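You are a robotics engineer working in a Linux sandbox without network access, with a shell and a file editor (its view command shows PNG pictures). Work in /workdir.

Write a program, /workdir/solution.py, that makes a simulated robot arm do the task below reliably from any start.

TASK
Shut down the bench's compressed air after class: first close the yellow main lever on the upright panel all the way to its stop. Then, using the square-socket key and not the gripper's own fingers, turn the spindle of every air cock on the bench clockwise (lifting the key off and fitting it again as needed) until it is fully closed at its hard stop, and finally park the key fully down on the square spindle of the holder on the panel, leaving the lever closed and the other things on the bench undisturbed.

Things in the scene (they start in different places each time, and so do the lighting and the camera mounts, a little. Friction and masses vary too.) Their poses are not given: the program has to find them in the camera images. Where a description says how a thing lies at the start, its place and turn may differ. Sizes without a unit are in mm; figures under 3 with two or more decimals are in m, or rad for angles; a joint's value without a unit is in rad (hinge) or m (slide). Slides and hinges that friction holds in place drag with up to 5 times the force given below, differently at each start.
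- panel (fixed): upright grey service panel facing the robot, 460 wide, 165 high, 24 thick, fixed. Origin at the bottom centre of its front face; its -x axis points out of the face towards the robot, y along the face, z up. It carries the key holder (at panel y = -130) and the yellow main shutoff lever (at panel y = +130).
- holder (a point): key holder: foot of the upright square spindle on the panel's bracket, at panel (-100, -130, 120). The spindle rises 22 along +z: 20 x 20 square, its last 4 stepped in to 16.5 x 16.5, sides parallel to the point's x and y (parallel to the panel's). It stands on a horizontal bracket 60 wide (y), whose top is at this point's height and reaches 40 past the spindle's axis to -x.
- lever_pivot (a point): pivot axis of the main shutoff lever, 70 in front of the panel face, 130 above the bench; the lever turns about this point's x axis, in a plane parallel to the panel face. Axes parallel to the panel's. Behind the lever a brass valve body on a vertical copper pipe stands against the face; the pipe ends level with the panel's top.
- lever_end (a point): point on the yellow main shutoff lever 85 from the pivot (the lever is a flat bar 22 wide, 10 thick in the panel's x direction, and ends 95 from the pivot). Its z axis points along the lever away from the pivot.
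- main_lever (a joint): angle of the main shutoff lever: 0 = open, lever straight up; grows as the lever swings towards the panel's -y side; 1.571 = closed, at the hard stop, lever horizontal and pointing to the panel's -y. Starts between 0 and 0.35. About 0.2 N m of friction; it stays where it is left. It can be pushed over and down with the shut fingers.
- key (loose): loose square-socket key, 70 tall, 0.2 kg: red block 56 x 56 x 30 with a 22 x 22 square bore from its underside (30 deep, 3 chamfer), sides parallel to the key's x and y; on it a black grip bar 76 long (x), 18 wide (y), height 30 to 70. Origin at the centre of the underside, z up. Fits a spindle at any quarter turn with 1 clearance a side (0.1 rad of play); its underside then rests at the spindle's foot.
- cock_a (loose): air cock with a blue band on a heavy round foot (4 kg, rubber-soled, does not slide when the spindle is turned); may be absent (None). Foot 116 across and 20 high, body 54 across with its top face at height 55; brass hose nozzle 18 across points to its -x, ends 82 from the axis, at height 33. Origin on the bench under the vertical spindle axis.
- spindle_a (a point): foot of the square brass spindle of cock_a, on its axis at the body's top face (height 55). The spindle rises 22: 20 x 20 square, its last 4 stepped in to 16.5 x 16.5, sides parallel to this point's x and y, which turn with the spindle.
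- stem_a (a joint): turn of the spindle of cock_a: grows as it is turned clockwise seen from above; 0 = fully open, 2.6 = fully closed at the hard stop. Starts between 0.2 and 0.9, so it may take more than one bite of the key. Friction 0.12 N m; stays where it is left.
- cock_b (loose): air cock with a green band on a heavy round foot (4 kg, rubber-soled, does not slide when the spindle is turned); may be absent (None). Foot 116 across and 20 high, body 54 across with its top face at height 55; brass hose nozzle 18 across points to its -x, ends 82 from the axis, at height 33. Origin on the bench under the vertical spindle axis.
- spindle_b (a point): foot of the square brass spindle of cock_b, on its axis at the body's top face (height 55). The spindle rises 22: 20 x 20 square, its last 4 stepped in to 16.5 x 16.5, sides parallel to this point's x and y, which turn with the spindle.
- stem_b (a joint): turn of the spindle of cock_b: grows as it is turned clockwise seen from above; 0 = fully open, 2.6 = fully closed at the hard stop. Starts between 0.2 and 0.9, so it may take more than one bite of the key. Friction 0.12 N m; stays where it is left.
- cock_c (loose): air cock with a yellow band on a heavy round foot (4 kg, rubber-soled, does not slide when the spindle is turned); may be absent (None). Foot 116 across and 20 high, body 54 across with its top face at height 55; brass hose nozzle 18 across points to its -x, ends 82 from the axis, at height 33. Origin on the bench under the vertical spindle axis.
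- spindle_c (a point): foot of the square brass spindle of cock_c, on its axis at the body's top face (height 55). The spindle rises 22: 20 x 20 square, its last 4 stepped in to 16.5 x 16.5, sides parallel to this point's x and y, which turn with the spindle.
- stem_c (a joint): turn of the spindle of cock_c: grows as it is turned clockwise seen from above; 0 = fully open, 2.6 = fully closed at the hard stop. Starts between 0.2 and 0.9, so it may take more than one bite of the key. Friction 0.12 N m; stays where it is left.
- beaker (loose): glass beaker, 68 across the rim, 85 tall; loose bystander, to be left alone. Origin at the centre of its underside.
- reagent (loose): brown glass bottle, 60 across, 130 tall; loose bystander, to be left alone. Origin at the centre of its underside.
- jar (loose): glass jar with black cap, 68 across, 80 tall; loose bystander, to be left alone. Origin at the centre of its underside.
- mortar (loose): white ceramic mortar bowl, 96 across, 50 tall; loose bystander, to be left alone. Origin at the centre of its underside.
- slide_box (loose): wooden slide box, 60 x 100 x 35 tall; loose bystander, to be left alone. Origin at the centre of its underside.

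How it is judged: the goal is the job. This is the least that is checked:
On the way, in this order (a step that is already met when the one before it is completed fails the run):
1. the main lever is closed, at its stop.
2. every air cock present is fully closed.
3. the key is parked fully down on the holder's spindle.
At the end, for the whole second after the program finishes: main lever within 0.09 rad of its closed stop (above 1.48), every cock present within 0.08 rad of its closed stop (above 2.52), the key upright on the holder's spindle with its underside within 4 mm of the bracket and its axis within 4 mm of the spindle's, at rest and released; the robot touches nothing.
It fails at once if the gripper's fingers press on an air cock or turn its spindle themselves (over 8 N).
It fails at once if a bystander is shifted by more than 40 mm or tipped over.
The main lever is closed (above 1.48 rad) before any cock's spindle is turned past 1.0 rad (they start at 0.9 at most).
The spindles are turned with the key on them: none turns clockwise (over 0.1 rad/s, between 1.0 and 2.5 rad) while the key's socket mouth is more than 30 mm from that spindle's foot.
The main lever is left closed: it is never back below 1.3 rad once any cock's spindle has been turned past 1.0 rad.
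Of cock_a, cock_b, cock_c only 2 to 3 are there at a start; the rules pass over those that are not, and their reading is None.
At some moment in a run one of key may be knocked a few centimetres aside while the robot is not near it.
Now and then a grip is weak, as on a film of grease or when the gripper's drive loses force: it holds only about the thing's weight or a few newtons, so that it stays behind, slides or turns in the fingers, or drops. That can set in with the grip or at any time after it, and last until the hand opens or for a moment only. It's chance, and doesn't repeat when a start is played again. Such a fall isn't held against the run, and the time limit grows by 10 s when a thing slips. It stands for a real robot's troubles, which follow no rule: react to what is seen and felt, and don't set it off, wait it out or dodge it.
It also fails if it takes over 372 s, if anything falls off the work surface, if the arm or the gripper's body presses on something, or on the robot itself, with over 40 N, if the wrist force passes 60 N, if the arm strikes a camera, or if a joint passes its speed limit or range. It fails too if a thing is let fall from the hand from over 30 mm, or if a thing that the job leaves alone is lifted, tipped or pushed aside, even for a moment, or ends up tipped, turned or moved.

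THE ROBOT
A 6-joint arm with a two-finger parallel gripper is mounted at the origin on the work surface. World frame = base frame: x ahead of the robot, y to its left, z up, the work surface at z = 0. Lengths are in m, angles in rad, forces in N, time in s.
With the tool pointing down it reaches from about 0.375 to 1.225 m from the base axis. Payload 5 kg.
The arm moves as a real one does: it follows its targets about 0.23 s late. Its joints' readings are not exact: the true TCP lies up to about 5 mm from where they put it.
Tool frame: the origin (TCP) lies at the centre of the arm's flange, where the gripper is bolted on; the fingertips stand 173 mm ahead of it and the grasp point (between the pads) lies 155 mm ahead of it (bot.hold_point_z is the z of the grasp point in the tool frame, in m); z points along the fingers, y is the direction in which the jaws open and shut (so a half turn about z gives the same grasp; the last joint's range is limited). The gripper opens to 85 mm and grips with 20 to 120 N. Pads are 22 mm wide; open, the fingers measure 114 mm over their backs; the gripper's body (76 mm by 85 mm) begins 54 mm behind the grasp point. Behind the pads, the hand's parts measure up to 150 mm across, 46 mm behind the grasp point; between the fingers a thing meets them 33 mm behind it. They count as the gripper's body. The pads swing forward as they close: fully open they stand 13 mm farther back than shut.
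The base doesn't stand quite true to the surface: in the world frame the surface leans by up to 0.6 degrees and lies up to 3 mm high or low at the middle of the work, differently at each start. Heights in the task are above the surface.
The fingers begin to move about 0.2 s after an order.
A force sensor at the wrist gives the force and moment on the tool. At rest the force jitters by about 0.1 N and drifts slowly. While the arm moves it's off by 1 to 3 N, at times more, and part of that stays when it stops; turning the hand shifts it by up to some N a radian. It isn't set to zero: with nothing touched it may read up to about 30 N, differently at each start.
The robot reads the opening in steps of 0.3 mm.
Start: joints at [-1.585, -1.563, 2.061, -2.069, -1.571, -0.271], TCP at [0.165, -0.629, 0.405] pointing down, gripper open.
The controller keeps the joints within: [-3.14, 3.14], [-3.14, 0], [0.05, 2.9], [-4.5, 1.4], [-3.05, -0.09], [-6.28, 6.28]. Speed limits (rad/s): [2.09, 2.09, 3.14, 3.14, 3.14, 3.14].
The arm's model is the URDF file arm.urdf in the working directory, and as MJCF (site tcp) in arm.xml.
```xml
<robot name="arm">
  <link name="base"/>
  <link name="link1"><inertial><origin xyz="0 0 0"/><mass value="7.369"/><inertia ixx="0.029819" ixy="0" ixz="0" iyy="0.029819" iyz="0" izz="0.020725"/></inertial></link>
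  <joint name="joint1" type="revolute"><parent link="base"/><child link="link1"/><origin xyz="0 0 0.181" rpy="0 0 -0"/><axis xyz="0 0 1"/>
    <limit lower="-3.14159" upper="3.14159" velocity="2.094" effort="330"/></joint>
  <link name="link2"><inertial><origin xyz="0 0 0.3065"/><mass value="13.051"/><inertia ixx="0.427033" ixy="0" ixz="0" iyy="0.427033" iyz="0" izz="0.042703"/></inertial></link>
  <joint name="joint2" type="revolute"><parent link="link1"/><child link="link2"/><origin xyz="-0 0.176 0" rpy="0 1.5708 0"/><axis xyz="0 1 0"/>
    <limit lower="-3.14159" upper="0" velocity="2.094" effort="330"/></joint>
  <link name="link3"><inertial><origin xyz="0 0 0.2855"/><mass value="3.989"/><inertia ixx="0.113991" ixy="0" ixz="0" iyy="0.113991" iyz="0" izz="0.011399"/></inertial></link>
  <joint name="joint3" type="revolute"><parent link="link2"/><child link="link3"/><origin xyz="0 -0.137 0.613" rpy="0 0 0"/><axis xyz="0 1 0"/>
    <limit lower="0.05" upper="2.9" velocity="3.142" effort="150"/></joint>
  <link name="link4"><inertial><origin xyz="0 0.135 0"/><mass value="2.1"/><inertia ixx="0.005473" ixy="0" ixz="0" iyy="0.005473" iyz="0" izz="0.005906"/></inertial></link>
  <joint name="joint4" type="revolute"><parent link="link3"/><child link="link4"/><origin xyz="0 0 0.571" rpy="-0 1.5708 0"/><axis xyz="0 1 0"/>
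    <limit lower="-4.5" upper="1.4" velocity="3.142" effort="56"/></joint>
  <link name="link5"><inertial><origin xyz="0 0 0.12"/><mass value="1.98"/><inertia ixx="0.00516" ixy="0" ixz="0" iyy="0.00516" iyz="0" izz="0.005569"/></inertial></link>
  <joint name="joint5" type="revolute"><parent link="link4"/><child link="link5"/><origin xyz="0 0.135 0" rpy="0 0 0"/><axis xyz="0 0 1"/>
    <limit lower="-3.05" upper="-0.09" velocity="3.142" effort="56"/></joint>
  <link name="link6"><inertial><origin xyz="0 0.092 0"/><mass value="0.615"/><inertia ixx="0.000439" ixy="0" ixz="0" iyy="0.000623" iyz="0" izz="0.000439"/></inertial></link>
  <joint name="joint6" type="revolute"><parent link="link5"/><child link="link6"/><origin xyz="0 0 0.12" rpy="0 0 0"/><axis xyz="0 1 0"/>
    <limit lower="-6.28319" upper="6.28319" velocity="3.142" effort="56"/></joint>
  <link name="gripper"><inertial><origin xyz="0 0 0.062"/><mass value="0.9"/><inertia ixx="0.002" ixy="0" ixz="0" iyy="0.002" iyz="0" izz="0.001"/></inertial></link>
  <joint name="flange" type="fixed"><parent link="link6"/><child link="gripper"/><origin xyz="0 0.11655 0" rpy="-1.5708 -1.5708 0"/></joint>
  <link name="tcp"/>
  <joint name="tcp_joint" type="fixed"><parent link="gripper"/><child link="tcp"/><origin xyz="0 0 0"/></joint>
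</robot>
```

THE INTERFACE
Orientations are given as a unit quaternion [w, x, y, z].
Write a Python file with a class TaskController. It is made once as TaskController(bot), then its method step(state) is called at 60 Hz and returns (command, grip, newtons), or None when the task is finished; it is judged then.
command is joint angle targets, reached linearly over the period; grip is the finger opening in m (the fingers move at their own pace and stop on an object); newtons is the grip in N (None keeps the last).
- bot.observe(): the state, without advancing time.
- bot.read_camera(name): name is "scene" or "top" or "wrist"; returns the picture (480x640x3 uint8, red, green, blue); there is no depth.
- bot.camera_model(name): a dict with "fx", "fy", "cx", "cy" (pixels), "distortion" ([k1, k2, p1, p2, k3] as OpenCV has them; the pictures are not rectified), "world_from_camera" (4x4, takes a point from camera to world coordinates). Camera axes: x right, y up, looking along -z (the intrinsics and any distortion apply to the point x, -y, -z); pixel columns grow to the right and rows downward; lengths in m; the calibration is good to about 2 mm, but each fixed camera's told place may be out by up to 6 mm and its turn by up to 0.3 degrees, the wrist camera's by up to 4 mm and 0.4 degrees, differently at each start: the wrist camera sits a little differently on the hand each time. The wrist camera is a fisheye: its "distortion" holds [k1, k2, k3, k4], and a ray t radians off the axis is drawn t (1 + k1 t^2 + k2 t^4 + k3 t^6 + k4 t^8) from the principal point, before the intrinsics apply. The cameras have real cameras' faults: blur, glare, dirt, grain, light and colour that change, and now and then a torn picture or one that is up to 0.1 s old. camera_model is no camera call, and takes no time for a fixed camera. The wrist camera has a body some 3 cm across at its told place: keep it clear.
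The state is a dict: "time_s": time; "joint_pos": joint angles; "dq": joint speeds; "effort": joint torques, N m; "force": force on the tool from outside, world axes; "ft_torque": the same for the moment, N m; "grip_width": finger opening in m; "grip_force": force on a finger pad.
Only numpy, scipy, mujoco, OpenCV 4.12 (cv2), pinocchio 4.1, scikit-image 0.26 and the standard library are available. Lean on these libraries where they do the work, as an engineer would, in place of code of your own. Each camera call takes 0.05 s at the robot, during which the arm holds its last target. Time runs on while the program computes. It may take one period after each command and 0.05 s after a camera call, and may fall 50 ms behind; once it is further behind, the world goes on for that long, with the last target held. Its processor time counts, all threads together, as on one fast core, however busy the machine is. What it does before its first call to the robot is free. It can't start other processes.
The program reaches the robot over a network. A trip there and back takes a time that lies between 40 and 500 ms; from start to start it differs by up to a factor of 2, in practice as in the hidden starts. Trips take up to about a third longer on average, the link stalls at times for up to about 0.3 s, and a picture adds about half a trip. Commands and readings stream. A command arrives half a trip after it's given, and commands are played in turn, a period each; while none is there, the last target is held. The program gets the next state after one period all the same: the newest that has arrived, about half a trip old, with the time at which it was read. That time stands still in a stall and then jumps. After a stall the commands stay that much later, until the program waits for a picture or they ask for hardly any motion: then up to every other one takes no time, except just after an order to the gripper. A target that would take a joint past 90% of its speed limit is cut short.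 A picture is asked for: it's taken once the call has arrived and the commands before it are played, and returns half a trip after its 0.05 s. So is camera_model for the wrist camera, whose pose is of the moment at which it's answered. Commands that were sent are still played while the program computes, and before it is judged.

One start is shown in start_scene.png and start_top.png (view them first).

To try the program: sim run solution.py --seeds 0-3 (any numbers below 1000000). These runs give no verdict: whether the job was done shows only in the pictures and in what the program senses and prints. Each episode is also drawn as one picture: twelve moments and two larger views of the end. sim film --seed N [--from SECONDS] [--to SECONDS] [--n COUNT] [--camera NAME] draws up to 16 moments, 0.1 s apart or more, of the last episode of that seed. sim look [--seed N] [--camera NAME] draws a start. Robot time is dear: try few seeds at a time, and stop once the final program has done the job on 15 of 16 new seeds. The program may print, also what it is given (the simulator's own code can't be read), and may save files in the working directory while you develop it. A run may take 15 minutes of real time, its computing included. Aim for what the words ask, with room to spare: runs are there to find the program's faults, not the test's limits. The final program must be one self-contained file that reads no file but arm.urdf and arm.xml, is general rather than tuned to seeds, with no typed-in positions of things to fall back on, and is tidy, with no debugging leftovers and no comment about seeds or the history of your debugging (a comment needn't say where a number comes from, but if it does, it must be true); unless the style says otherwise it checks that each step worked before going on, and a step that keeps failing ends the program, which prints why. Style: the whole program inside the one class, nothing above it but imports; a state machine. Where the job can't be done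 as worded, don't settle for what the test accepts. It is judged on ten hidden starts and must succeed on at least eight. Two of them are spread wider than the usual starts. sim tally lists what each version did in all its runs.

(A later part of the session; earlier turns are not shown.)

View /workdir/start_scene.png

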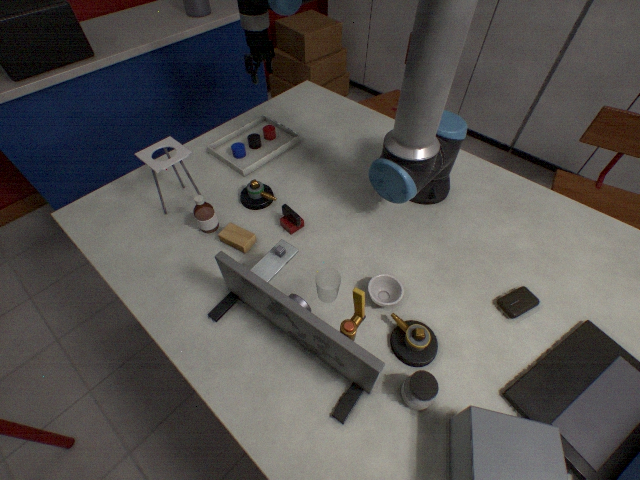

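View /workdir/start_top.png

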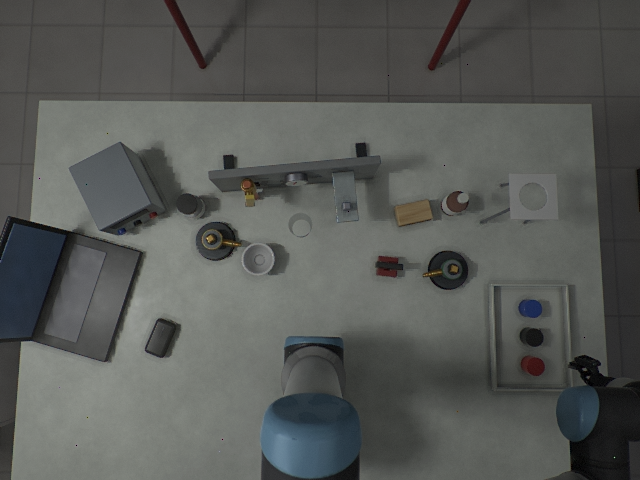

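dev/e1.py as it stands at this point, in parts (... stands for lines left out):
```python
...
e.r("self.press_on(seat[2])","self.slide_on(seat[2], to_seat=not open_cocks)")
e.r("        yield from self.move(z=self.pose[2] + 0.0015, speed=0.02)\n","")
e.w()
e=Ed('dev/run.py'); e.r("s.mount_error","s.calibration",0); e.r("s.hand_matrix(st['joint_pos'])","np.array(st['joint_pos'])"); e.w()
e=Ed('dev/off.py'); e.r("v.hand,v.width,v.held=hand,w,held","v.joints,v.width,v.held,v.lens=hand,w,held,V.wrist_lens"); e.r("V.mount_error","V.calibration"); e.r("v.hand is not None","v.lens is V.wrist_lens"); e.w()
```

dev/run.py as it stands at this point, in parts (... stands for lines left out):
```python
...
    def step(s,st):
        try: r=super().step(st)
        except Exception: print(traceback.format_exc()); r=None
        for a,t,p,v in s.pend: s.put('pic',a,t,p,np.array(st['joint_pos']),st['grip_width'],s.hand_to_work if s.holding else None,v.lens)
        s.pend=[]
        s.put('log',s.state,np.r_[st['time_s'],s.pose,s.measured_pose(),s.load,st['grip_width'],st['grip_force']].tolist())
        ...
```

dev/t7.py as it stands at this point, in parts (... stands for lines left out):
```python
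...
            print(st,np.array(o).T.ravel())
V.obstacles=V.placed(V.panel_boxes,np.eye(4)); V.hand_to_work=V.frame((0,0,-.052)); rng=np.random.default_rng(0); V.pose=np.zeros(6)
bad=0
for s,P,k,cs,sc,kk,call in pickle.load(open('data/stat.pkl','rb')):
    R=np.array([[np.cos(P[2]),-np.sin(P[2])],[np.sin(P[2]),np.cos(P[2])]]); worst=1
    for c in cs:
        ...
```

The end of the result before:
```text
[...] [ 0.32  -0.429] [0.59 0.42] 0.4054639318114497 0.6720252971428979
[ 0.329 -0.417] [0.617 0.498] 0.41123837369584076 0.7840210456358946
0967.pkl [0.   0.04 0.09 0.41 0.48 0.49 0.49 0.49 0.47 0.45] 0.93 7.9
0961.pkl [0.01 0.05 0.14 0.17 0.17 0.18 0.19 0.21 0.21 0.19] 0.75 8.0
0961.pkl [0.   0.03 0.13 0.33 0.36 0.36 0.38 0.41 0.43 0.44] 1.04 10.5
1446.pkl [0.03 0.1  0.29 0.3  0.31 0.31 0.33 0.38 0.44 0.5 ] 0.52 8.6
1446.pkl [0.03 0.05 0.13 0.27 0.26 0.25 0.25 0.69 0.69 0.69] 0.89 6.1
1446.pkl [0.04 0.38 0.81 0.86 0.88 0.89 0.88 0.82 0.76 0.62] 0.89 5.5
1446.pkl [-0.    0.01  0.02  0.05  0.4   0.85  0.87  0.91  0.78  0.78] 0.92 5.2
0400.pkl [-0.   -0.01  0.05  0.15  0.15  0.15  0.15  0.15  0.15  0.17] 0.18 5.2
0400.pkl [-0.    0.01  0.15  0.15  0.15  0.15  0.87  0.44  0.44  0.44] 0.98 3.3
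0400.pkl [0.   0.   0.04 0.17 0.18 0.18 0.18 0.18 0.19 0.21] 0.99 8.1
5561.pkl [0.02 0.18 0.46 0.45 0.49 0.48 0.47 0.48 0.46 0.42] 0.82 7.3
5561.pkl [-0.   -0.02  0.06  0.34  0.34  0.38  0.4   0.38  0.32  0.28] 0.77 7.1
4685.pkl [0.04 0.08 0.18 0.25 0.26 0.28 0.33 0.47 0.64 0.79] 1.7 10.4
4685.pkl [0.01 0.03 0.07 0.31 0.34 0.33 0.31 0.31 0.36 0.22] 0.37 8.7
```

```bash
cd /workdir; cat > dev/e4.py <<'E'
from ed import Ed
e=Ed()
a=e.s.index("    DT = 1 / 60"); b=e.s.index("    # ------------------------------------------------------------------ motion")
e.s=e.s[:a]+'''    DT = 1 / 60
    QUARTER = np.pi / 2
    TIME_LIMIT = 365.0
    YAW_RANGE = (-5.0, 4.6)         # keeps the last joint inside its range
    OPEN, AJAR = 0.085, 0.031
    GRIP_FORCE = 100.0
    GRASP_HEIGHT = 0.052            # fingertips above the key's underside
    OVER_LEVER = 0.25               # height that clears the upright lever
    OVER_KEY = 0.20                 # height that clears the key wherever it stands
    OVER_PANEL = 0.18               # height that clears everything else once the lever is down
    HOVER = 0.0245                  # key's underside above a seat when it is just clear of the spindle
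    RIDE = 0.004                    # key's underside above a cock's seat while it turns
    STANDOFF = 0.035                # straight run of the fingers onto the key and off it
    COCK_SEAT = np.array([0.0, 0.0, 0.055])
    HOLDER_SEAT = np.array([-0.100, -0.130, 0.120])
    LEVER_PIVOT = np.array([-0.070, 0.130, 0.130])
    LEVER_STOP, STEM_STOP, PLAY = 1.571, 2.6, 0.11
    # Likely errors of the wrist camera's place and turn, and of the readings of joints 2 to 5.
    CALIBRATION_SPREAD = np.array([0.003, 0.003, 0.002, 0.006, 0.006, 0.012, 0.003, 0.003, 0.005, 0.008])
    MAP_CELL = 0.003
    # How often a state may be entered before the next cock is closed.
    TRIES = {'measure_panel': 4, 'close_lever': 3, 'find_key': 9, 'grasp_key': 6, 'fit_key': 7}

    def __init__(self, bot):
        cv2.setNumThreads(1)
        self.bot = bot
        self.model = mujoco.MjModel.from_xml_path('arm.xml')
        self.data = mujoco.MjData(self.model)
        self.flange_to_hand = self.frame((0, 0, 0.173), (np.pi, 0, 0))
        self.build_shapes()
        self.map_x, self.map_y = np.meshgrid(np.arange(0.2, 0.95, self.MAP_CELL),
                                             np.arange(-0.6, 0.6, self.MAP_CELL), indexing='ij')
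        self.calibration = np.zeros(10)
        self.reading = bot.observe()
        self.wrench = self.zero = np.r_[self.reading['force'], self.reading['ft_torque']]
        self.joints, self.opening = np.array(self.reading['joint_pos']), self.OPEN
        hand = self.hand_matrix(self.joints)
        self.hand_to_work = np.eye(4)
        self.pose = self.pose_of(hand, self.joints[0] - self.joints[5])
        self.wrist_lens = bot.camera_model('wrist')
        self.told_mount = np.linalg.inv(hand) @ self.wrist_lens['world_from_camera']

        self.top_view, self.wrist_views = None, []
        self.panel_leads, self.cock_leads, self.key_leads, self.searched = [], [], [], []
        self.panel, self.holder, self.key, self.cocks = None, None, None, []
        self.bench_plane, self.obstacles = None, None
        self.grasp, self.target, self.bite = None, None, None
        self.tries = {}
        self.state, self.task = 'survey', self.survey()

    # ------------------------------------------------------------------ state machine

    def step(self, state):
        self.reading = state
        self.wrench = self.wrench + 0.3 * (np.r_[state['force'], state['ft_torque']] - self.wrench)
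        if self.grasp:
            gap = state['grip_width'] - self.grasp.width
            self.grasp.weak |= state['grip_force'] < self.GRIP_FORCE / 4 or gap > 0.003
            if gap < -0.009:
                self.enter(self.report('the key has left the fingers', 'let_go'))
        if self.now > self.TIME_LIMIT:
            self.enter(self.report('giving up: out of time'))
        while self.state is not None:
            try:
                next(self.task)
                return self.joints, self.opening, self.GRIP_FORCE
            except StopIteration as finished:
                self.enter(finished.value)
        return None

    def enter(self, name):
        self.tries[name] = self.tries.get(name, 0) + 1
        if self.tries[name] > self.TRIES.get(name, np.inf):
            name = self.report(f'giving up: {name} keeps failing')
        self.state, self.task = name, name and getattr(self, name)()

    def report(self, message, next_state=None):
        print(f'[{self.now:5.1f} s] {self.state}: {message}')
        return next_state

    # ------------------------------------------------------------------ states

    def survey(self):
        """Get rough places of the panel, the cocks and the key from the top camera."""
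        self.top_view = self.fixed_view('top')
        self.panel_leads = self.spot_panel(self.top_view)
        self.cock_leads = self.spot_cocks(self.top_view)
        self.key_leads = self.spot_key(self.top_view)
        yield from self.move(z=self.OVER_LEVER)
        return 'measure_panel'

    def measure_panel(self):
        """Fit the panel and the lever in wrist pictures; the cocks in sight help to calibrate."""
        _, x, y, yaw = self.panel_leads.pop(0)
        panel = self.thing(self.panel_shape[:-1], [x, y, 0, yaw, 0, 0, 0], [0.03, 0.03, 0.005, 0.05, 0.005, 0.005, 0.3])
        for spot, turn in (((-0.10, -0.13, 0), 2.6), ((-0.13, 0.0, 0), 1.3), ((-0.14, 0.10, 0), 0.0)):
            x, y, _ = self.apply(self.pose_matrix(panel.guess), np.array(spot))
            yield from self.travel(x, y, self.OVER_LEVER, self.nearest_turn(yaw + turn))
            panel.views.append((yield from self.look()))
        self.fit([panel], [(36, 5), (9, 4)])
        cocks = [self.cock_at(*lead[1:3], panel) for lead in self.cock_leads if lead[0] > 0.6]
        for cock in cocks:
            cock.views = panel.views
            self.fit([cock], [(18, 4)])
        self.fit([panel, *cocks], [(9, 4), (4.5, 3), (0, 3), (0, 2)], calibrate=True)
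        if self.support(panel) < 0.5:
            self.calibration[:] = 0
            self.set_work_frame(self.hand_to_work)
            return self.report('no panel here', 'measure_panel')
        panel.shape = self.panel_shape
        self.scan(panel, 6, np.arange(-0.05, 1.65, 0.05), self.panel_shape[-1:])
        self.fit([panel], [(0, 3), (0, 2)])
        self.panel = panel
        return self.report(f'lever at {panel.pose[6]:.2f} rad', 'close_lever')

    def close_lever(self):
        """Push the lever round its arc with the shut fingertips until the stop is felt, then look at it."""
        panel, radius, half_bar, half_pad = self.panel, 0.075, 0.011, 0.011
        T = self.pose_matrix(panel.pose)

        def fingertips(angle):
            c, s = np.cos(angle), np.sin(angle)
            return self.apply(T, self.LEVER_PIVOT + (0, half_bar * c - radius * s + half_pad, half_bar * s + radius * c))

        self.opening = 0.0
        angle = min(panel.pose[6], self.LEVER_STOP) - 0.25
        x, y, z = fingertips(angle)
        yield from self.travel(x, y, self.OVER_LEVER, self.nearest_turn(panel.pose[3] + self.QUARTER))
        yield from self.tare()
        if not (yield from self.move(z=z, speed=0.06, limit=10)):
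            yield from self.move(z=self.OVER_LEVER)
            return self.report('the way down to the lever is blocked', 'close_lever')
        pushes, felt = [], False
        while angle < self.LEVER_STOP + 0.15 and not felt:
            pushes.append(self.load[:3] @ T[:3, :3] @ (0, np.cos(angle), np.sin(angle)))
            to_go = self.LEVER_STOP - 0.07 - angle
            felt = pushes[-1] > 26 or (to_go < 0.03 and pushes[-1] > np.median(pushes[-90:]) + 5)
            angle += np.clip(1.5 * to_go, 0.022, 0.4) * self.DT
            self.command(np.r_[fingertips(angle), self.pose[3:]])
            yield
        yield from self.move(*fingertips(angle - 0.25))

        x, y, _ = self.apply(T, np.array([-0.14, 0.06, 0]))
        yield from self.move(z=self.OVER_LEVER)
        self.opening = self.OPEN
        yield from self.travel(x, y, self.OVER_LEVER, self.nearest_turn(panel.pose[3] + 2.4))
        lever = self.thing(self.panel_shape, panel.pose, [0.001] * 3 + [0.002] * 3 + [0.3])
        lever.views.append((yield from self.look()))
        self.scan(lever, 6, np.arange(-0.05, 1.7, 0.05), self.panel_shape[-1:])
        self.fit([lever], [(0, 3), (0, 2)])
        panel.pose[6] = lever.pose[6]
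        if not felt or angle < self.LEVER_STOP - 0.1 or lever.pose[6] < self.LEVER_STOP - 0.17:
            return self.report(f'not at the stop (seen at {lever.pose[6]:.2f} rad)', 'close_lever')
        panel.pose[6], panel.spread[6] = self.LEVER_STOP, 0
        return self.report(f'stop felt at {angle:.2f} rad, lever seen at {lever.pose[6]:.2f} rad', 'measure_cocks')

    def measure_cocks(self):
        """Follow up every lead, measure the cocks and the holder from all round, and calibrate on all views."""
        visited, scanned = [], 0
        while len(self.cocks) < 3:
            self.cock_leads += [lead for view in self.wrist_views[scanned:] for lead in self.spot_cocks(view)]
            scanned = len(self.wrist_views)
            leads = [lead for lead in self.cock_leads
                     if lead[0] > 0.42 and all(np.hypot(*(lead[1:3] - place)) > 0.08 for place in visited)]
            if not leads or len(visited) > 6:
                break
            lead = max(leads, key=lambda lead: min(lead[0], 0.7) - 0.1 * np.hypot(*(lead[1:3] - self.pose[:2])))
            visited.append(lead[1:3])
            cock = self.cock_at(*lead[1:3], self.panel)
            if (yield from self.look_round(cock, lead[1:3], 3)):
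                self.cocks.append(cock)
        if len(self.cocks) < 2:
            return self.report('giving up: fewer than two air cocks found')
        self.holder = self.thing(self.panel_shape[1:-1], self.panel.pose, [0.005] * 3 + [0.01, 0.002, 0.002, 0])
        if not (yield from self.look_round(self.holder, self.seat_of(self.holder)[:2], 2)):
            return self.report('giving up: the holder is not where the panel puts it')

        things = [self.panel, *self.cocks]
        own_views = [thing.views for thing in things]
        for thing in things:
            thing.views = self.wrist_views
        self.fit(things, [(3, 3), (0, 2)], calibrate=True)
        for thing, views in zip(things, own_views):
            thing.views = views
        self.holder.pose, self.holder.guess = self.panel.pose.copy(), self.panel.pose.copy()
        self.fit([self.holder, *self.cocks], [(3, 3), (0, 2)])
        for cock in self.cocks:
            cock.shape, cock.spread[[3, 6]] = self.cock_shape, 0.2
            self.fit_stem(cock, np.arange(0, 2 * np.pi, 0.1), np.arange(-0.25, 1.33, 0.05))
        self.map_obstacles()
        return self.report('stems at ' + ', '.join(f'{cock.pose[6]:.2f}' for cock in self.cocks) + ' rad', 'find_key')

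    def find_key(self):
        """Look down on the best lead; if that is poor, ask the fixed cameras and the last wrist views again."""
        def open_leads():
            return [lead for lead in self.key_leads if all(np.hypot(*(lead[1:3] - at)) > 0.06 for at in self.searched)]

        if max((lead[0] for lead in open_leads()), default=0) < 0.45:
            for view in (self.fixed_view('top'), self.fixed_view('scene'), *self.wrist_views[-8::2]):
                self.key_leads += self.spot_key(view)
        if not open_leads():
            return self.report('giving up: the key is nowhere to be seen')
        _, x, y, yaw = max(open_leads(), key=lambda lead: lead[0])
        self.searched.append((x, y))
        self.opening = self.OPEN
        away = yaw + np.pi * (np.cos(yaw - np.arctan2(y, x)) < 0)
        view = yield from self.look_at(self.on_bench(x, y) + (0, 0, 0.04), away, self.OVER_KEY)
        self.key_leads += self.spot_key(view)
        self.key = self.recognise_key(view, x, y)
        return 'grasp_key' if self.key else self.report('no key here', 'find_key')

    def grasp_key(self):
        """Look at the key from the other side too, then take it by its grip bar."""
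        key = self.key
        middle = self.apply(self.pose_matrix(key.pose), np.array([0, 0, 0.035]))
        view = yield from self.look_at(middle, self.pose[3] + np.pi, self.OVER_KEY)
        key.views.append(view)
        self.fit([key], [(9, 4), (0, 3), (0, 2)])
        key.views = [view]
        self.key_leads, self.searched = [np.r_[1, middle[:2], key.pose[3]]], []
        if self.support(key) < 0.45:
            return self.report('the key has moved', 'find_key')
        grasp = self.plan_grasp(key)
        if grasp is None:
            return self.report('giving up: no room for the hand at the key')

        goal = self.pose_of(grasp.hand, self.pose[3])
        standoff = goal[:3] + self.STANDOFF * grasp.hand[:3, 2]
        self.opening = grasp.opening
        yield from self.travel(*standoff[:2], max(self.OVER_KEY, standoff[2]), self.nearest_turn(goal[3]))
        yield from self.move(tilt=goal[4:], turn_speed=0.8)
        yield from self.move(z=standoff[2], speed=0.15)
        yield from self.tare()
        if not (yield from self.move(*goal[:3], speed=0.03, limit=8)):
            return self.report('touched something on the way down', 'let_go')
        yield from self.settle()
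        yield from self.set_fingers(0.0)
        if abs(self.reading['grip_width'] - grasp.width) > 0.005:
            return self.report('the fingers did not close on the bar', 'let_go')
        self.grasp = grasp
        if grasp.plain:
            self.set_work_frame(grasp.key)
            grasp.first_seen = yield from self.see_grip(np.r_[grasp.key[:3, 3], 0, 0, 0, 0])
        grasp.rest = self.pose[2]
        return 'lift_key'

    def lift_key(self):
        """Raise the key a little, check that it has come along, and take it up clear of the panel."""
        grasp = self.grasp
        top = grasp.rest + grasp.lift
        while self.pose[2] < top:
            speed = min(0.025 * np.clip((15 + self.load[2]) / 10, 0.05, 1), 0.003 + 3 * (top - self.pose[2]))
            self.command(self.pose + self.DT * np.r_[self.give_way(), speed, 0, 0, 0])
            yield
        if (grasp.plain and not (yield from self.check_grip())) or grasp.weak:
            yield from self.lower(grasp.rest, to_seat=True)
            return self.report('weak grip: taking the key afresh', 'let_go')
        here = self.hand_matrix(self.joints) @ grasp.key
        ways = (self.way_up(here, grasp, margin) for margin in (0.01, 0.005, 0.002))
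        yield from self.move(*(self.pose[:2] + next((way for way in ways if way is not None), 0)), speed=0.02)
        if not grasp.plain:
            yield from self.move(z=self.OVER_LEVER, speed=0.15)
            return self.report('awkward grasp: standing the key on a free spot first', 'set_down')
        yield from self.move(z=max(self.OVER_PANEL, self.pose[2]))
        yield from self.move(tilt=(0, 0))
        return 'fit_key' if all(cock.checked for cock in self.cocks) else 'check_cock'

    def set_down(self):
        """Stand the key on a free spot of the bench. If the hand cannot lean far enough, it rights itself."""
        grasp = self.grasp
        self.set_work_frame(np.eye(4))
        lean = np.clip(np.arctan2(-grasp.key[0, 2], grasp.key[2, 2]), -1.05, 1.05)
        x, y, yaw = self.free_spot(abs(lean) > 0.4)
        key = self.frame(rotvec=(0, lean, 0)) @ grasp.key
        height = self.on_bench(x, y)[2] - self.apply(key, self.key_corners)[:, 2].min()
        yield from self.travel(x, y, self.OVER_LEVER, self.nearest_turn(yaw))
        yield from self.move(tilt=(0, lean), turn_speed=0.6)
        yield from self.move(z=height + (0.025 if grasp.plain else 0.008), speed=0.12)
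        yield from self.tare()
        while self.load[2] < 3 and self.pose[2] > height - 0.012:
            self.command(self.pose - self.DT * np.array([0, 0, 0.0015, 0, 0, 0]))
            yield
        yield from self.move(z=self.pose[2] + 0.001)
        return 'let_go'

    def let_go(self):
        """Open the hand, withdraw and take up the search for the key from where it was."""
        self.key_leads, self.searched = [np.r_[1, self.measured_pose()[[0, 1, 3]]]], []
        yield from self.withdraw()
        return 'find_key'

    def fit_key(self):
        """Carry the key to the next open cock, or else to the holder, and slide it onto the spindle."""
        self.target = min((cock for cock in self.cocks if not cock.closed and not cock.blocked), default=self.holder,
                          key=lambda cock: np.hypot(*(cock.pose[:2] - self.pose[:2])))
        seat, parking, grasp = self.seat_of(self.target), self.target is self.holder, self.grasp
        if parking:
            self.bite = Record(yaw=self.nearest_turn(self.holder.pose[3] + self.QUARTER, np.pi), way_in=np.zeros(2))
        else:
            self.bite = self.plan_bite(self.target)
        if self.bite is None:
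            self.target.blocked = True
            return self.report('a cock stands too close to the bracket or the lever for the key to turn', 'fit_key')
        x, y = seat[:2] + self.bite.way_in
        yield from self.travel(x, y, self.OVER_PANEL, self.bite.yaw)
        if not (yield from self.check_grip()):
            return self.report('the key has shifted in the fingers', 'set_down')
        yield from self.move(x, y, tilt=(0, 0))
        yield from self.move(z=seat[2] + self.HOVER + (0 if self.bite.way_in.any() else 0.003), speed=0.12)
        yield from self.tare()
        grasp.rest, grasp.lift = seat[2], self.HOVER
        if not ((yield from self.move(*seat[:2], speed=0.008, limit=6))
                and (yield from self.lower(seat[2], to_seat=parking or grasp.weak))):
            self.target.checked = False
            return self.report('the key did not go down on the spindle', 'lift_key')
        if parking:
            return 'release_key'
        return self.report('weak grip: taking the key afresh', 'let_go') if grasp.weak else 'turn_key'

    def turn_key(self):
        """Turn clockwise, yielding to side forces, to the end of the bite or until the stop is felt.

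        The cock's foot grips the bench with little more than the stem's friction, and the torque reading
        drifts with the hand's yaw, so the stop is met slowly and known by a sudden rise of the torque.
        """
        cock, start, stem = self.target, self.pose[3], self.target.pose[6]
        stop_yaw = start - max(self.STEM_STOP - stem, 0) - self.PLAY
        end_yaw = stop_yaw - 0.25 if self.bite.last else start - self.bite.turn - self.PLAY
        slow_yaw = max(stop_yaw + 0.05, end_yaw)
        cock.checked, cock.stopped = False, False
        trace, rate = [], 0.0
        while self.pose[3] > end_yaw and not cock.stopped and not self.grasp.weak:
            turned, torque = start - self.measured_pose()[3], self.load[5]
            cock.pose[6] = stem + max(turned - self.PLAY, 0)
            trace.append((turned, torque))
            if turned < 0.33:
                cock.stopped = torque > (0.75 if cock.drag is None else cock.drag + 0.22)
            else:
                before = next(past for at, past in reversed(trace) if at < turned - 0.04)
                cock.stopped = torque - before > (0.12 if cock.pose[6] > self.STEM_STOP - 0.15 else 0.25)
                cock.drag = before if cock.drag is None else cock.drag
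            wanted = np.clip(1.5 * (self.pose[3] - slow_yaw), 0.06, 0.6)
            rate = min(wanted * np.clip((25 - np.hypot(*self.load[:2])) / 15, 0.1, 1), rate + 0.4 * self.DT)
            self.command(self.pose + self.DT * np.r_[self.give_way(), 0, -rate, 0, 0])
            yield
        if not cock.stopped:
            yield from self.settle()
        reached = self.measured_pose()[3]
        cock.pose[6] = stem + max(start - reached - self.PLAY, 0)
        yield from self.move(yaw=min(reached + self.PLAY, start), turn_speed=0.4)
        if self.grasp.weak:
            cock.stopped = False
            return self.report('the key gives in the fingers', 'let_go')
        return self.report(f'turned to {cock.pose[6]:.2f} rad' + (', stop felt' if cock.stopped else ''), 'lift_key')

    def check_cock(self):
        """See how far the spindle has really turned. Closed means that the stop was both met and seen."""
        cock = next(cock for cock in self.cocks if not cock.checked)
        seen = self.thing(self.cock_shape, cock.pose, [0.003, 0.003, 0.0005, 0.2, 0.003, 0.003, 0.2])
        seen.others = cock.others
        spindle = self.seat_of(cock) + (0, 0, 0.015)
        for turn in (0, self.QUARTER):
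            seen.views.append((yield from self.look_at(spindle, self.pose[3] + turn, self.OVER_PANEL, -0.055)))
            expected = cock.pose[6]
            self.fit_stem(seen, cock.pose[3] + np.arange(-0.5, 0.11, 0.05),
                          min(expected, self.STEM_STOP) + np.arange(-1.3, 0.3, 0.05))
            if abs(seen.pose[6] - expected) < 0.1 and cock.stopped:
                break
        foot_turned = cock.pose[3] - seen.pose[3] > 0.08
        cock.pose, cock.checked = seen.pose, True
        cock.closed = (cock.stopped or foot_turned) and abs(seen.pose[6] - self.STEM_STOP) < 0.12
        message = f'stem seen at {seen.pose[6]:.2f} rad' + (', closed' if cock.closed else '')
        if cock.closed:
            self.tries.clear()
        elif cock.pose[6] > self.STEM_STOP + 0.15:
            cock.pose[6] -= self.QUARTER
        return self.report(message, 'fit_key')

    def release_key(self):
        """Let go on the holder, withdraw and check in a picture that the key is parked."""
        yield from self.withdraw()
        seat = self.seat_of(self.holder)
        key = self.thing(self.key_shape, [*seat, self.pose[3], 0, 0, 0], [0.004, 0.004, 0.01, 0.1, 0.02, 0.02, 0])
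        key.views.append((yield from self.look()))
        self.fit([key], [(9, 4), (0, 3), (0, 2)])
        if self.support(key) < 0.5 or np.any(np.abs(key.pose[:3] - seat) > (0.004, 0.004, 0.007)):
            self.key_leads, self.searched = [np.r_[1, key.pose[[0, 1, 3]]]], []
            return self.report('the key is not down on the holder', 'find_key')
        left = sum(not cock.closed for cock in self.cocks)
        return self.report(f'key parked, but the job is NOT done: {left} cock(s) had no room for the key' if left
                           else f'done: lever closed, {len(self.cocks)} cocks closed, key parked')

    # ------------------------------------------------------------------ handling the key

    def withdraw(self):
        """Open the fingers and back off along them, then go up."""
        opening = self.grasp.opening if self.grasp else max(self.opening, self.reading['grip_width'] + 0.013)
        self.grasp = None
        self.set_work_frame(np.eye(4))
        yield from self.set_fingers(min(opening, self.OPEN))
        yield from self.move(*(self.pose[:3] + self.STANDOFF * self.pose_matrix(self.pose)[:3, 2]), speed=0.06)
        yield from self.move(z=max(self.pose[2] + 0.015, self.OVER_KEY))
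        yield from self.move(tilt=(0, 0), turn_speed=0.8)
        yield from self.set_fingers(self.OPEN)

    def see_grip(self, guess):
        """The key's pose in the hand frame as the wrist camera sees it, or None."""
        for _ in range(2):
            view = yield from self.look()
            view.joints, view.held = None, None
            for slide, swing, schedule in ((0.003, 0.02, [(0, 4)]), (0.01, 0.2, [(18, 6), (6, 5), (0, 4)])):
                key = self.thing(self.key_shape, guess, [slide, 0.0005, slide, 0.005, 0.003, swing, 0])
                key.views.append(view)
                self.fit([key], schedule + [(0, 3), (0, 2)])
                if self.support(key) > (0.7 if slide < 0.01 else 0.5):
                    return key.pose
        return None

    def check_grip(self):
        """Compare the key with how it sat when taken, and follow any shift; False if it cannot be made out."""
        grasp = self.grasp
        taken = np.array([0, 0, -self.GRASP_HEIGHT, 0, 0, 0, 0])
        first = taken if grasp.first_seen is None else grasp.first_seen
        seen = yield from self.see_grip(first)
        self.report(f'grip {first} {seen}')
        if seen is None:
            return False
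        x, _, z, _, _, swing, _ = seen - first
        if abs(x) > 0.0025 or abs(z) > 0.0045 or abs(swing) > 0.07:
            grasp.weak, grasp.key = True, self.frame(taken[:3] + (x, 0, z), (0, swing, 0))
            self.set_work_frame(grasp.key)
        return True

    def give_way(self):
        """Sideways velocity that relieves the side force."""
        force = self.load[:2]
        size = np.linalg.norm(force) + 1e-9
        return force / size * np.clip((size - 2.0) * 1.3e-4, 0, 0.003)

    def lower(self, seat_height, to_seat):
        """Lower the key to its riding height or until it bears on the seat, searching while it is held up."""
        def search(time):
            radius = np.sqrt(time * 0.0025 * 0.0014 / np.pi)
            angle = 2 * np.pi * radius / 0.0014
            return np.array([radius * np.cos(angle), radius * np.sin(angle), 0, min(time, 3) / 40 * np.sin(3 * time), 0, 0])

        held_up, deadline = 0.0, self.now + 35
        while held_up < 12 and self.now < deadline:
            above, press = self.pose[2] - seat_height, self.load[2]
            if above < 0.007 and press > 3.5:
                return True
            if above < (-0.006 if to_seat else self.RIDE):
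                return not to_seat
            speed = np.interp(above, (0.003, 0.007, 0.011, 0.013), (0.001, 0.005, 0.005, 0.0018))
            nudge = 0
            if press > 2.5 and above > 0.007:
                speed = (7 - press) * 1e-4
                nudge = search(held_up + self.DT) - search(held_up)
                held_up += self.DT
            self.command(self.pose + nudge + self.DT * np.r_[self.give_way(), -speed, 0, 0, 0])
            yield
        return False

    # ------------------------------------------------------------------ clearance and planning

    def on_bench(self, x, y):
        return np.array([x, y, self.bench_plane @ (x, y, 1)])

    def seat_of(self, thing):
        return self.apply(self.pose_matrix(thing.pose), self.HOLDER_SEAT if thing is self.holder else self.COCK_SEAT)

    def map_obstacles(self):
        """Lay a nearly level plane through the feet of what was measured, and put boxes round all of it."""
        feet = np.array([thing.pose[:3] for thing in (self.holder, *self.cocks)])
        rows = np.r_[np.c_[feet[:, :2], np.ones(len(feet))], 0.15 * np.eye(3)[:2]]
        self.bench_plane = slope_x, slope_y, height = np.linalg.lstsq(rows, np.r_[feet[:, 2], 0, 0])[0]
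        self.obstacles = Record(
            bench=self.placed([(-2, 2, -2, 2, -1, 0)], self.frame((0, 0, height), (slope_y, -slope_x, 0))),
            panel=self.placed(self.panel_boxes, self.pose_matrix(self.panel.pose)),
            cocks=[self.placed(self.cock_boxes, self.pose_matrix(cock.pose)) for cock in self.cocks])

    def placed(self, limits, T):
        """Boxes given as rows (x0, x1, y0, y1, z0, z1) in frame T, as centres, half sizes and axes."""
        limits = np.reshape(limits, (-1, 3, 2))
        return self.apply(T, limits.mean(2)), np.diff(limits)[..., 0] / 2, T[:3, :3]

    @staticmethod
    def gap(moving, obstacles, sweep):
        """Lower bound, by separating axes, on the gap between obstacles and boxes moved along a sweep."""
        centres, halves, axes = moving
        gaps = []
        for fixed_centres, fixed_halves, fixed_axes in obstacles:
            lines = np.hstack([axes, fixed_axes])
            apart = np.abs((centres[:, None] + sweep / 2 - fixed_centres) @ lines) - np.abs(sweep @ lines) / 2
            extent = (halves @ np.abs(axes.T @ lines))[:, None] + fixed_halves @ np.abs(fixed_axes.T @ lines)
            gaps.append((apart - extent).max(2).min())
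        return min(gaps)

    def hand_room(self, hand, width, sweep):
        """Gap round the fingertips, fingers, links, knuckles, body and camera."""
        half, back = width / 2, 0.013 * (width / self.OPEN) ** 2
        rows = [(0.011, half + 0.01, back, 0.06), (0.011, half + 0.0145, back + 0.016, 0.06),
                (0.02, half + 0.033, back + 0.038, 0.1), (0.015, max(0.068, half + 0.033), 0.068, 0.13),
                (0.038, 0.043, 0.072, 0.173), (0.05, 0.05, 0.173, 0.35)]
        camera = np.repeat(self.told_mount[:3, 3], 2) + (-0.02, 0.02) * 3
        boxes = self.placed([(-x, x, -y, y, z0, z1) for x, y, z0, z1 in rows] + [camera], hand)
        return self.gap(boxes, [self.obstacles.panel, self.obstacles.bench, *self.obstacles.cocks], sweep)

    def room(self, key, grasp, rise):
        """Gap round the held key and the hand as they rise; a cock that the key stands on does not count."""
        sweep = np.array([0, 0, rise])
        cocks = [boxes for boxes, cock in zip(self.obstacles.cocks, self.cocks)
                 if np.hypot(*(cock.pose[:2] - key[:2, 3])) > 0.06]
        return min(self.gap(self.placed(self.key_boxes, key), [self.obstacles.panel, *cocks], sweep),
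                   self.hand_room(key @ np.linalg.inv(grasp.key), grasp.width, sweep))

    def way_up(self, key, grasp, margin):
        """The shortest sideways step after which the held key can go straight up, if there is one."""
        if self.room(key, grasp, 0.2) > margin:
            return np.zeros(2)
        directions = [np.array([np.cos(a), np.sin(a), 0]) for a in np.arange(12) * np.pi / 6]
        least = min(self.room(key, grasp, 0.0), margin) - 0.001
        for length in (0.005, 0.01, 0.016, 0.022) + (() if grasp.plain else (0.03, 0.04, 0.05, 0.06, 0.075)):
            directions = [d for d in directions if self.room(self.frame(length * d) @ key, grasp, 0.0) > least]
            rooms = [self.room(self.frame(length * d) @ key, grasp, 0.2) for d in directions]
            if max(rooms, default=0) > margin:
                return length * directions[np.argmax(rooms)][:2]
        return None

    def grasps(self):
        """Ways to take the key as (cost, hand in the key's frame, width): the plain two, then leaning ones."""
        for side in (0, np.pi):
            yield 0.0, self.frame((0, 0, self.GRASP_HEIGHT), (0, 0, side)), 0.018
            for lean in np.radians(np.arange(0, 91, 15)):
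                along = self.frame(rotvec=(0, -lean, 0)) @ self.frame((0, 0, -0.009))
                for shift in (-0.027, -0.014, 0.0, 0.014, 0.027):
                    hand = self.frame(rotvec=(0, 0, side)) @ self.frame((shift, 0, 0.058 - lean / 250)) @ along
                    if self.apply(np.linalg.inv(hand), self.key_corners[8:])[:, 2].max() < 0.046:
                        yield 1 + lean + 5 * abs(shift), hand, 0.018
                yield 1.3 + lean, self.frame((0, 0, 0.046), (0, 0, side + self.QUARTER)) @ along, 0.076

    def plan_grasp(self, key):
        """The least awkward grasp for which there is room to go in, lift the key and come out."""
        pose = key.pose.copy()
        pose[4:6] *= np.hypot(*pose[4:6]) > 0.05
        T = self.pose_matrix(pose)
        lift = self.HOVER if pose[2] - self.on_bench(*pose[:2])[2] > 0.045 else 0.012
        options = []
        for cost, hand, width in self.grasps():
            grasp = Record(hand=T @ hand, key=np.linalg.inv(hand), width=width, plain=cost == 0, lift=lift,
                           opening=self.AJAR if width < self.AJAR else self.OPEN, weak=False, first_seen=None)
            slant = np.arccos(np.clip(grasp.hand[2, 2], -1, 1))
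            outward = grasp.hand[:2, 0] @ pose[:2]
            if slant < (0.5 if grasp.plain else 0.95):
                options.append((cost + 2 * slant * (not grasp.plain) + 0.02 * outward, grasp))
        for margin in (0.004, 0.0015):
            for _, grasp in sorted(options, key=lambda option: option[0]):
                run = self.STANDOFF * grasp.hand[:3, 2]
                if (self.hand_room(grasp.hand, grasp.opening, run) > margin
                        and self.hand_room(self.frame(run) @ grasp.hand, grasp.opening, np.array([0, 0, 0.2])) > margin
                        and self.hand_room(grasp.hand, grasp.width, np.array([0, 0, lift])) > margin
                        and self.way_up(self.frame((0, 0, lift)) @ T, grasp, margin) is not None):
                    return grasp
        return None

    def free_spot(self, leaning):
        """The emptiest place in easy reach, and a hand yaw whose lean goes over empty bench too."""
        x, y = self.stencil(0.09)
        edges = np.hypot(*self.edge_directions(self.plan_view(self.top_view, 0.03)))
        clutter = self.mean_over(edges ** 3, np.hypot(x, y) < 0.09)

        def cost(option):
            x, y, yaw = option
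            places = [(x, y)] + [(x - d * np.cos(yaw), y - d * np.sin(yaw)) for d in (0.08, 0.16) if leaning]
            crowded = self.gap(self.placed([(-0.1, 0.1, -0.1, 0.1, 0, 0.2)], self.frame((x, y, 0))),
                               [self.obstacles.panel], np.zeros(3)) < 0
            return crowded + sum(clutter.flat[np.argmin(np.hypot(self.map_x - x, self.map_y - y))] for x, y in places)

        return min(((r * np.cos(a), r * np.sin(a), a + side) for r in (0.39, 0.43, 0.47)
                    for a in np.arange(-0.8, 0.81, 0.1) for side in (self.QUARTER, -self.QUARTER)), key=cost)

    def plan_bite(self, cock):
        """First of the fewest bites that close the cock, with the widest margin to the panel that can be had."""
        count = 192
        step, seat = 2 * np.pi / count, self.seat_of(cock)
        yaws = cock.pose[3] - cock.pose[6] - step * np.arange(count)
        riding = [self.frame(seat + (0, 0, self.RIDE), (0, 0, yaw)) for yaw in yaws]
        turning = np.array([self.room(key, self.grasp, 0.0) for key in riding])
        goal, lead = max(round((self.STEM_STOP - cock.pose[6]) / step), 0), round(self.PLAY / step)

        def reachable(i):
            return self.nearest_turn(yaws[i], lowest=self.YAW_RANGE[0] + self.STEM_STOP + 0.2)

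        @functools.cache
        def way_in(i, margin):
            rise = self.HOVER - self.RIDE
            if self.room(riding[i], self.grasp, rise) < margin:
                return None
            return self.way_up(self.frame((0, 0, rise)) @ riding[i], self.grasp, max(margin, 0.005))

        for margin in (0.012, 0.006, 0.004, 0.0025, 0.001, 0.0):
            first_bites, frontier = {0: None}, [0]
            for done in frontier:
                for first in sorted(np.arange(done, done + count, count // 4) % count,
                                    key=lambda i: abs(reachable(i) - self.pose[3])):
                    free = np.argmax(np.r_[np.roll(turning, -first) < margin, True]) - 1 - lead
                    for steps in range(min(free, goal - done), -1, -1):
                        last = done + steps == goal
                        if steps + 2 > free if last else done + steps in first_bites or goal - done - steps < 5:
                            continue
                        if way_in(first, margin) is None or way_in((first + steps) % count, margin) is None:
                            continue
                        bite = first_bites[done] or Record(yaw=reachable(first), turn=steps * step, last=last,
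                                                           way_in=way_in(first, margin))
                        if last:
                            self.report(f'{bite} {margin}')
                            return bite
                        first_bites[done + steps] = bite
                        frontier.append(done + steps)
        return None

'''+e.s[b:]
e.fn('nearest_turn','''
    def nearest_turn(self, yaw, period=2 * np.pi, lowest=YAW_RANGE[0]):
        """The yaw, give or take whole periods, that is in range and closest to the present one."""
        options = yaw + period * np.arange(-12, 13)
        options = options[(options >= lowest) & (options <= self.YAW_RANGE[1])]
        return options[np.argmin(np.abs(options - self.pose[3]))]
''')
e.r("    def travel(self, x, y, z, yaw, period=2 * np.pi):","    def travel(self, x, y, z, yaw):")
e.r("        yaw = self.nearest_turn(yaw, period) if period else yaw\n","")
e.r("view.held = self.hand_to_work if self.holding else None\n        self.wrist_views.append(view)","view.held = self.grasp and self.grasp.key\n        if not self.grasp:\n            self.wrist_views.append(view)")
e.fn('look_round','''
    def look_round(self, thing, place, count):
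        """Fit a thing in views from evenly spaced sides; False as soon as it proves not to be there."""
        yield from self.travel(*place, self.OVER_PANEL, self.pose[3])
        turn = (-2 if self.pose[3] > 0 else 2) * np.pi / count
        for i in range(count):
            yield from self.move(yaw=self.pose[3] + turn * (i > 0))
            thing.views.append((yield from self.look()))
            self.fit([thing], [(24 if i == 0 else 9, 4), (0, 3)])
            if self.support(thing) < 0.35:
                return False
        return True

    def look_at(self, point, yaw, height, offset=0.0):
        """View a point with the hand offset from it along the yaw, or from where the panel hides less of it."""
        samples = point + np.array([(x, y, z) for x in (-0.025, 0, 0.025) for y in (-0.025, 0, 0.025) for z in (-0.01, 0.02)])
        fixtures = self.fixtures(self.panel)

        def hand_at(turn, further):
            place = point[:2] + (offset + further) * np.array([np.cos(yaw + turn), np.sin(yaw + turn)])
            return np.r_[place, height, yaw + turn, 0, 0]

        def cost(option):
            eye = (self.pose_matrix(hand_at(*option)) @ np.linalg.inv(self.hand_to_work) @ self.told_mount)[:3, 3]
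            hidden = np.any([self.hidden_by(solid, T, samples, eye) for solid, T in fixtures], axis=0)
            return hidden.mean() + 0.08 * abs(option[0]) + option[1]

        options = [(turn, further) for turn in np.arange(-5, 7) * np.pi / 6 for further in ((0,) if offset else (0, 0.08))]
        pose = hand_at(*min(options, key=cost))
        yield from self.travel(*pose[:3], self.nearest_turn(pose[3]))
        return (yield from self.look())
''')
e.r("        self.key_shape = [self.box(","""        self.key_corners = np.array([(x, y, z) for row in self.key_boxes
                                     for x in row[:2] for y in row[2:4] for z in row[4:]])
        self.cock_boxes = np.array([(-0.058, 0.058, -0.03, 0.03, 0.0, 0.02), (-0.03, 0.03, -0.058, 0.058, 0.0, 0.02),
                                    (-0.046, 0.046, -0.046, 0.046, 0.0, 0.02), (-0.029, 0.029, -0.029, 0.029, 0.0, 0.055),
                                    (-0.082, 0.0, -0.009, 0.009, 0.024, 0.042), (-0.014, 0.014, -0.014, 0.014, 0.0, 0.077)])
        self.key_shape = [self.box(""")
e.fn('leads','''
    def leads(self, view, scores, yaws, count, spacing):
        """The best separate peaks of one score map per yaw, as (score, x, y, yaw)."""
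        best, which, found = np.max(scores, 0), np.argmax(scores, 0), []
        if view.lens is self.wrist_lens:
            x, y, _ = self.camera_pose(view)[:3, 3]
            best[np.hypot(self.map_x - x, self.map_y - y) > 0.33] = 0
        for _ in range(count):
            i = np.unravel_index(best.argmax(), best.shape)
            found.append(np.array([best[i], self.map_x[i], self.map_y[i], yaws[which[i]]]))
            best[np.hypot(self.map_x - self.map_x[i], self.map_y - self.map_y[i]) < spacing] = -np.inf
        return found
''')
e.r("self.leads([np","self.leads(view, [np"); e.r("self.leads(scores","self.leads(view, scores",2)
e.fn('spot_key','''
    def spot_key(self, view):
        """Two red strips with a dark bar between them, or, less surely, any red patch of the key's size."""
        red, top = self.redness(self.plan_view(view, 0.03)), self.plan_view(view, 0.07)
        bar = np.clip(-top.mean(2) / 0.7, 0, 1) * (1 - self.redness(top))
        r = np.hypot(*self.stencil(0.06))
        around = self.mean_over(red, r > 0.045)
        patch = 0.5 * (self.mean_over(red, r < 0.022) - around)
        yaws, scores = np.arange(18) * np.pi / 18, []
        for yaw in yaws:
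            x, y = np.abs(self.stencil(0.04, yaw))
            strips = self.mean_over(red, (x < 0.028) & (y < 0.028) & (y > 0.011)) - around
            scores.append(np.maximum(strips * (0.1 + self.mean_over(bar, (x < 0.036) & (y < 0.008))), patch))
        return [lead for lead in self.leads(view, scores, yaws, 3, 0.08) if lead[0] > 0.05]
''')
e.fn('recognise_key','''
    # ------------------------------------------------------------------ recognising things in wrist views

    def fixtures(self, panel):
        """The panel's parts as solids that can hide things."""
        return [(part, self.part_matrix(part, panel.pose)) for part in self.panel_shape]

    def cock_at(self, x, y, panel):
        """The round parts of a cock, which need no yaw, and the record of the work on it."""
        cock = self.thing(self.cock_shape[:3], [x, y, panel.pose[2], 0, 0, 0, 0], [0.02, 0.02, 0.005, 0, 0.004, 0.004, 0])
        cock.others, cock.drag, cock.checked = self.fixtures(panel), None, True
        cock.stopped = cock.closed = cock.blocked = False
        return cock

    def fit_stem(self, cock, yaws, stems):
        """The nozzle gives the cock's yaw, and the square spindle's turn from there is the stem angle."""
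        self.scan(cock, 3, yaws, self.cock_shape[3:5])
        self.scan(cock, 6, stems, self.cock_shape[5:])
        self.fit([cock], [(0, 3), (0, 2), (0, 2)])

    def recognise_key(self, view, x, y):
        """Fit the key near a place: upright on a spindle or the bench if that fits well, else askew or lying."""
        def attempt(place, tilt, loose):
            rise, rock = (0.015, 0.25) if loose else (0.0005, 0.005)
            key = self.thing(self.key_shape, [*place, 0, *tilt, 0], [0.02, 0.02, rise, 0.2, rock, rock, 0])
            key.views, key.others = [view], self.fixtures(self.panel)
            self.scan(key, 3, np.arange(0, np.pi * (1 + any(tilt)), 0.15), self.key_shape, 24 if loose else 12)
            self.fit([key], [(24 if loose else 12, 5), (6, 4), (0, 3), (0, 2)])
            return min(self.support(key), self.support(key, self.key_shape[:1])) - 0.08 * loose, key

        seats = [seat for seat in map(self.seat_of, (*self.cocks, self.holder)) if np.hypot(seat[0] - x, seat[1] - y) < 0.05]
        spots = [self.on_bench(*lead[1:3]) for lead in self.spot_key(view) if np.hypot(lead[1] - x, lead[2] - y) < 0.15]
        spots.append(self.on_bench(x, y))
        fits = [attempt(place, (0, 0), False) for place in seats + spots]
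        if max(score for score, _ in fits) < 0.72:
            fits += [attempt(place + (0, 0, 0.018), (0, 0), True) for place in seats + spots[:1]]
            fits += [attempt(spots[0] + (0, 0, 0.03), tilt, True)
                     for tilt in ((self.QUARTER, 0), (2.0, 0), (0, self.QUARTER), (0, 1.25))]
        self.report(f'keys {[(round(s, 2), k.pose) for s, k in fits]}')
        score, key = max(fits, key=lambda fit: fit[0])
        return key if score > 0.5 else None
''')
e.r("    def match(self, thing, view, reach, band):","    def match(self, thing, view, reach, band, parts=None):")
e.r("        rims = self.outline(thing, view)\n","        rims = [rim for rim in self.outline(thing, view) if parts is None or any(rim[0] is part for part in parts)]\n")
e.r("def support(self, thing):","def support(self, thing, parts=None):"); e.r("self.match(thing, view, 0, 3))]","self.match(thing, view, 0, 3, parts))]")
e.w()
e=Ed('dev/run.py'); e.r("s.hand_to_work if s.holding else None","s.grasp and s.grasp.key"); e.w()
E
python dev/e4.py; cat > dev/t7.py <<'E'
from off import *
import pickle
V=load('data/run_7843000400.pkl'); V.report=lambda *a:None; rng=np.random.default_rng(0); V.pose=np.zeros(6)
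V.panel=V.thing(V.panel_shape,[0]*7,[0]*7); V.holder=V.thing(V.panel_shape,[0]*7,[0]*7); V.grasp=Record(key=V.frame((0,0,-.052)),width=.018,plain=True)
bad=0
for s,P,k,cs,sc,kk,call in pickle.load(open('data/stat.pkl','rb')):
    V.cocks=[Record(pose=np.array([*c,0,rng.uniform(0,6),0,0,rng.uniform(.2,.9)])) for c in cs]; V.map_obstacles(); t=time.time()
    ok=[V.plan_bite(c) is not None for c in V.cocks]
    if not all(ok): print(s,'blocked',round(time.time()-t,1)); bad+=1
    t=time.time(); g=V.plan_grasp(Record(pose=np.array([*k,0,kk[0][2]-P[2],0,0,0])))
    if not g or not g.plain: print(s,'key',k,g and (V.pose_of(np.linalg.inv(g.key),0),g.width,V.way_up(V.frame((0,0,g.lift))@g.hand@g.key,g,.002)),round(time.time()-t,1))
print(bad); V.cocks=[]; V.map_obstacles()
for tilt in ((1.57,0),(2.0,0),(0,1.57),(0,1.25),(0,-1.25),(-2,0),(.3,.2)):
    p=np.array([-.3,0,0,.4,*tilt,0]); p[2]=-V.apply(V.pose_matrix(p),V.key_corners)[:,2].min(); g=V.plan_grasp(Record(pose=p)); print(tilt,p[2],g and (V.pose_of(g.hand,0),g.width,np.arctan2(-g.key[0,2],g.key[2,2])))
for k in [(-.13,-.11),(-.1,-.13),(-.12,-.1),(-.09,-.09),(-.07,.07)]:
    print(k,[V.plan_grasp(Record(pose=np.array([*k,0,a,0,0,0]))) is not None for a in np.arange(0,3.1,.4)])
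E
OMP_NUM_THREADS=1 python dev/t7.py
```

```text
104 blocked 0.1
109 key [-0.0753 -0.0097] None 0.0
113 blocked 0.1
118 key [-0.087  -0.0994] None 0.0
133 blocked 0.7
134 blocked 0.1
136 key [-0.0604 -0.1982] (array([-0.0225,  0.    ,  0.0481,  0.    ,  0.    , -0.5236]), 0.018, array([-0.   , -0.005])) 0.0
145 blocked 0.2
147 key [-0.1185  0.089 ] (array([-0.027,  0.   ,  0.049,  0.   ,  0.   ,  0.   ]), 0.018, array([0., 0.])) 0.0
149 blocked 1.2
158 key [-0.045  0.246] (array([-0.014,  0.   ,  0.049,  0.   ,  0.   ,  0.   ]), 0.018, array([0., 0.])) 0.0
160 key [0.0055 0.0909] None 0.0
168 blocked 1.2
183 key [-0.1772 -0.1486] (array([-0.0247,  0.    ,  0.0483,  0.    ,  0.    , -0.2618]), 0.018, array([-0.005,  0.   ])) 0.0
185 key [-0.1752 -0.0646] (array([ 0.    , -0.    ,  0.037 , -1.5708,  0.    ,  0.    ]), 0.076, array([0., 0.])) 0.0
7
(1.57, 0) 0.02799999112209137 (array([-0.2821, -0.0424,  0.019 , -1.1708, -0.    , -0.0008]), 0.076, np.float64(-1.5707963267948966))
(2.0, 0) 0.03794473304753336 (array([-0.2852, -0.0351,  0.0106, -1.1708, -0.    ,  0.4292]), 0.076, np.float64(-1.5707963267948966))
(0, 1.57) 0.03797609815008771 (array([-0.2524,  0.0201,  0.043 ,  0.4   , -0.    , -0.0008]), 0.018, np.float64(-1.5707963267948966))
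(0, 1.25) 0.02660174466365421 (array([-0.2575,  0.018 ,  0.0475,  0.4   ,  0.    , -0.059 ]), 0.018, np.float64(-1.3089969389957472))
(0, -1.25) 0.02660174466365421 (array([-0.3425, -0.018 ,  0.0475, -2.7416, -0.    , -0.059 ]), 0.018, np.float64(-1.3089969389957472))
(-2, 0) 0.03794473304753336 (array([-0.3148,  0.0351,  0.0106,  1.9708, -0.    ,  0.4292]), 0.076, np.float64(-1.5707963267948966))
(0.3, 0.2) 0.013698632241561448 (array([-0.2847, -0.0101,  0.0624,  0.4   ,  0.3   ,  0.2   ]), 0.018, np.float64(-0.0))
(-0.13, -0.11) [True, True, False, False, True, True, False, True]
(-0.1, -0.13) [False, False, False, False, True, False, False, False]
(-0.12, -0.1) [True, False, False, False, True, True, True, True]
(-0.09, -0.09) [False, False, False, False, False, True, True, False]
(-0.07, 0.07) [True, True, False, False, True, False, False, True]
```

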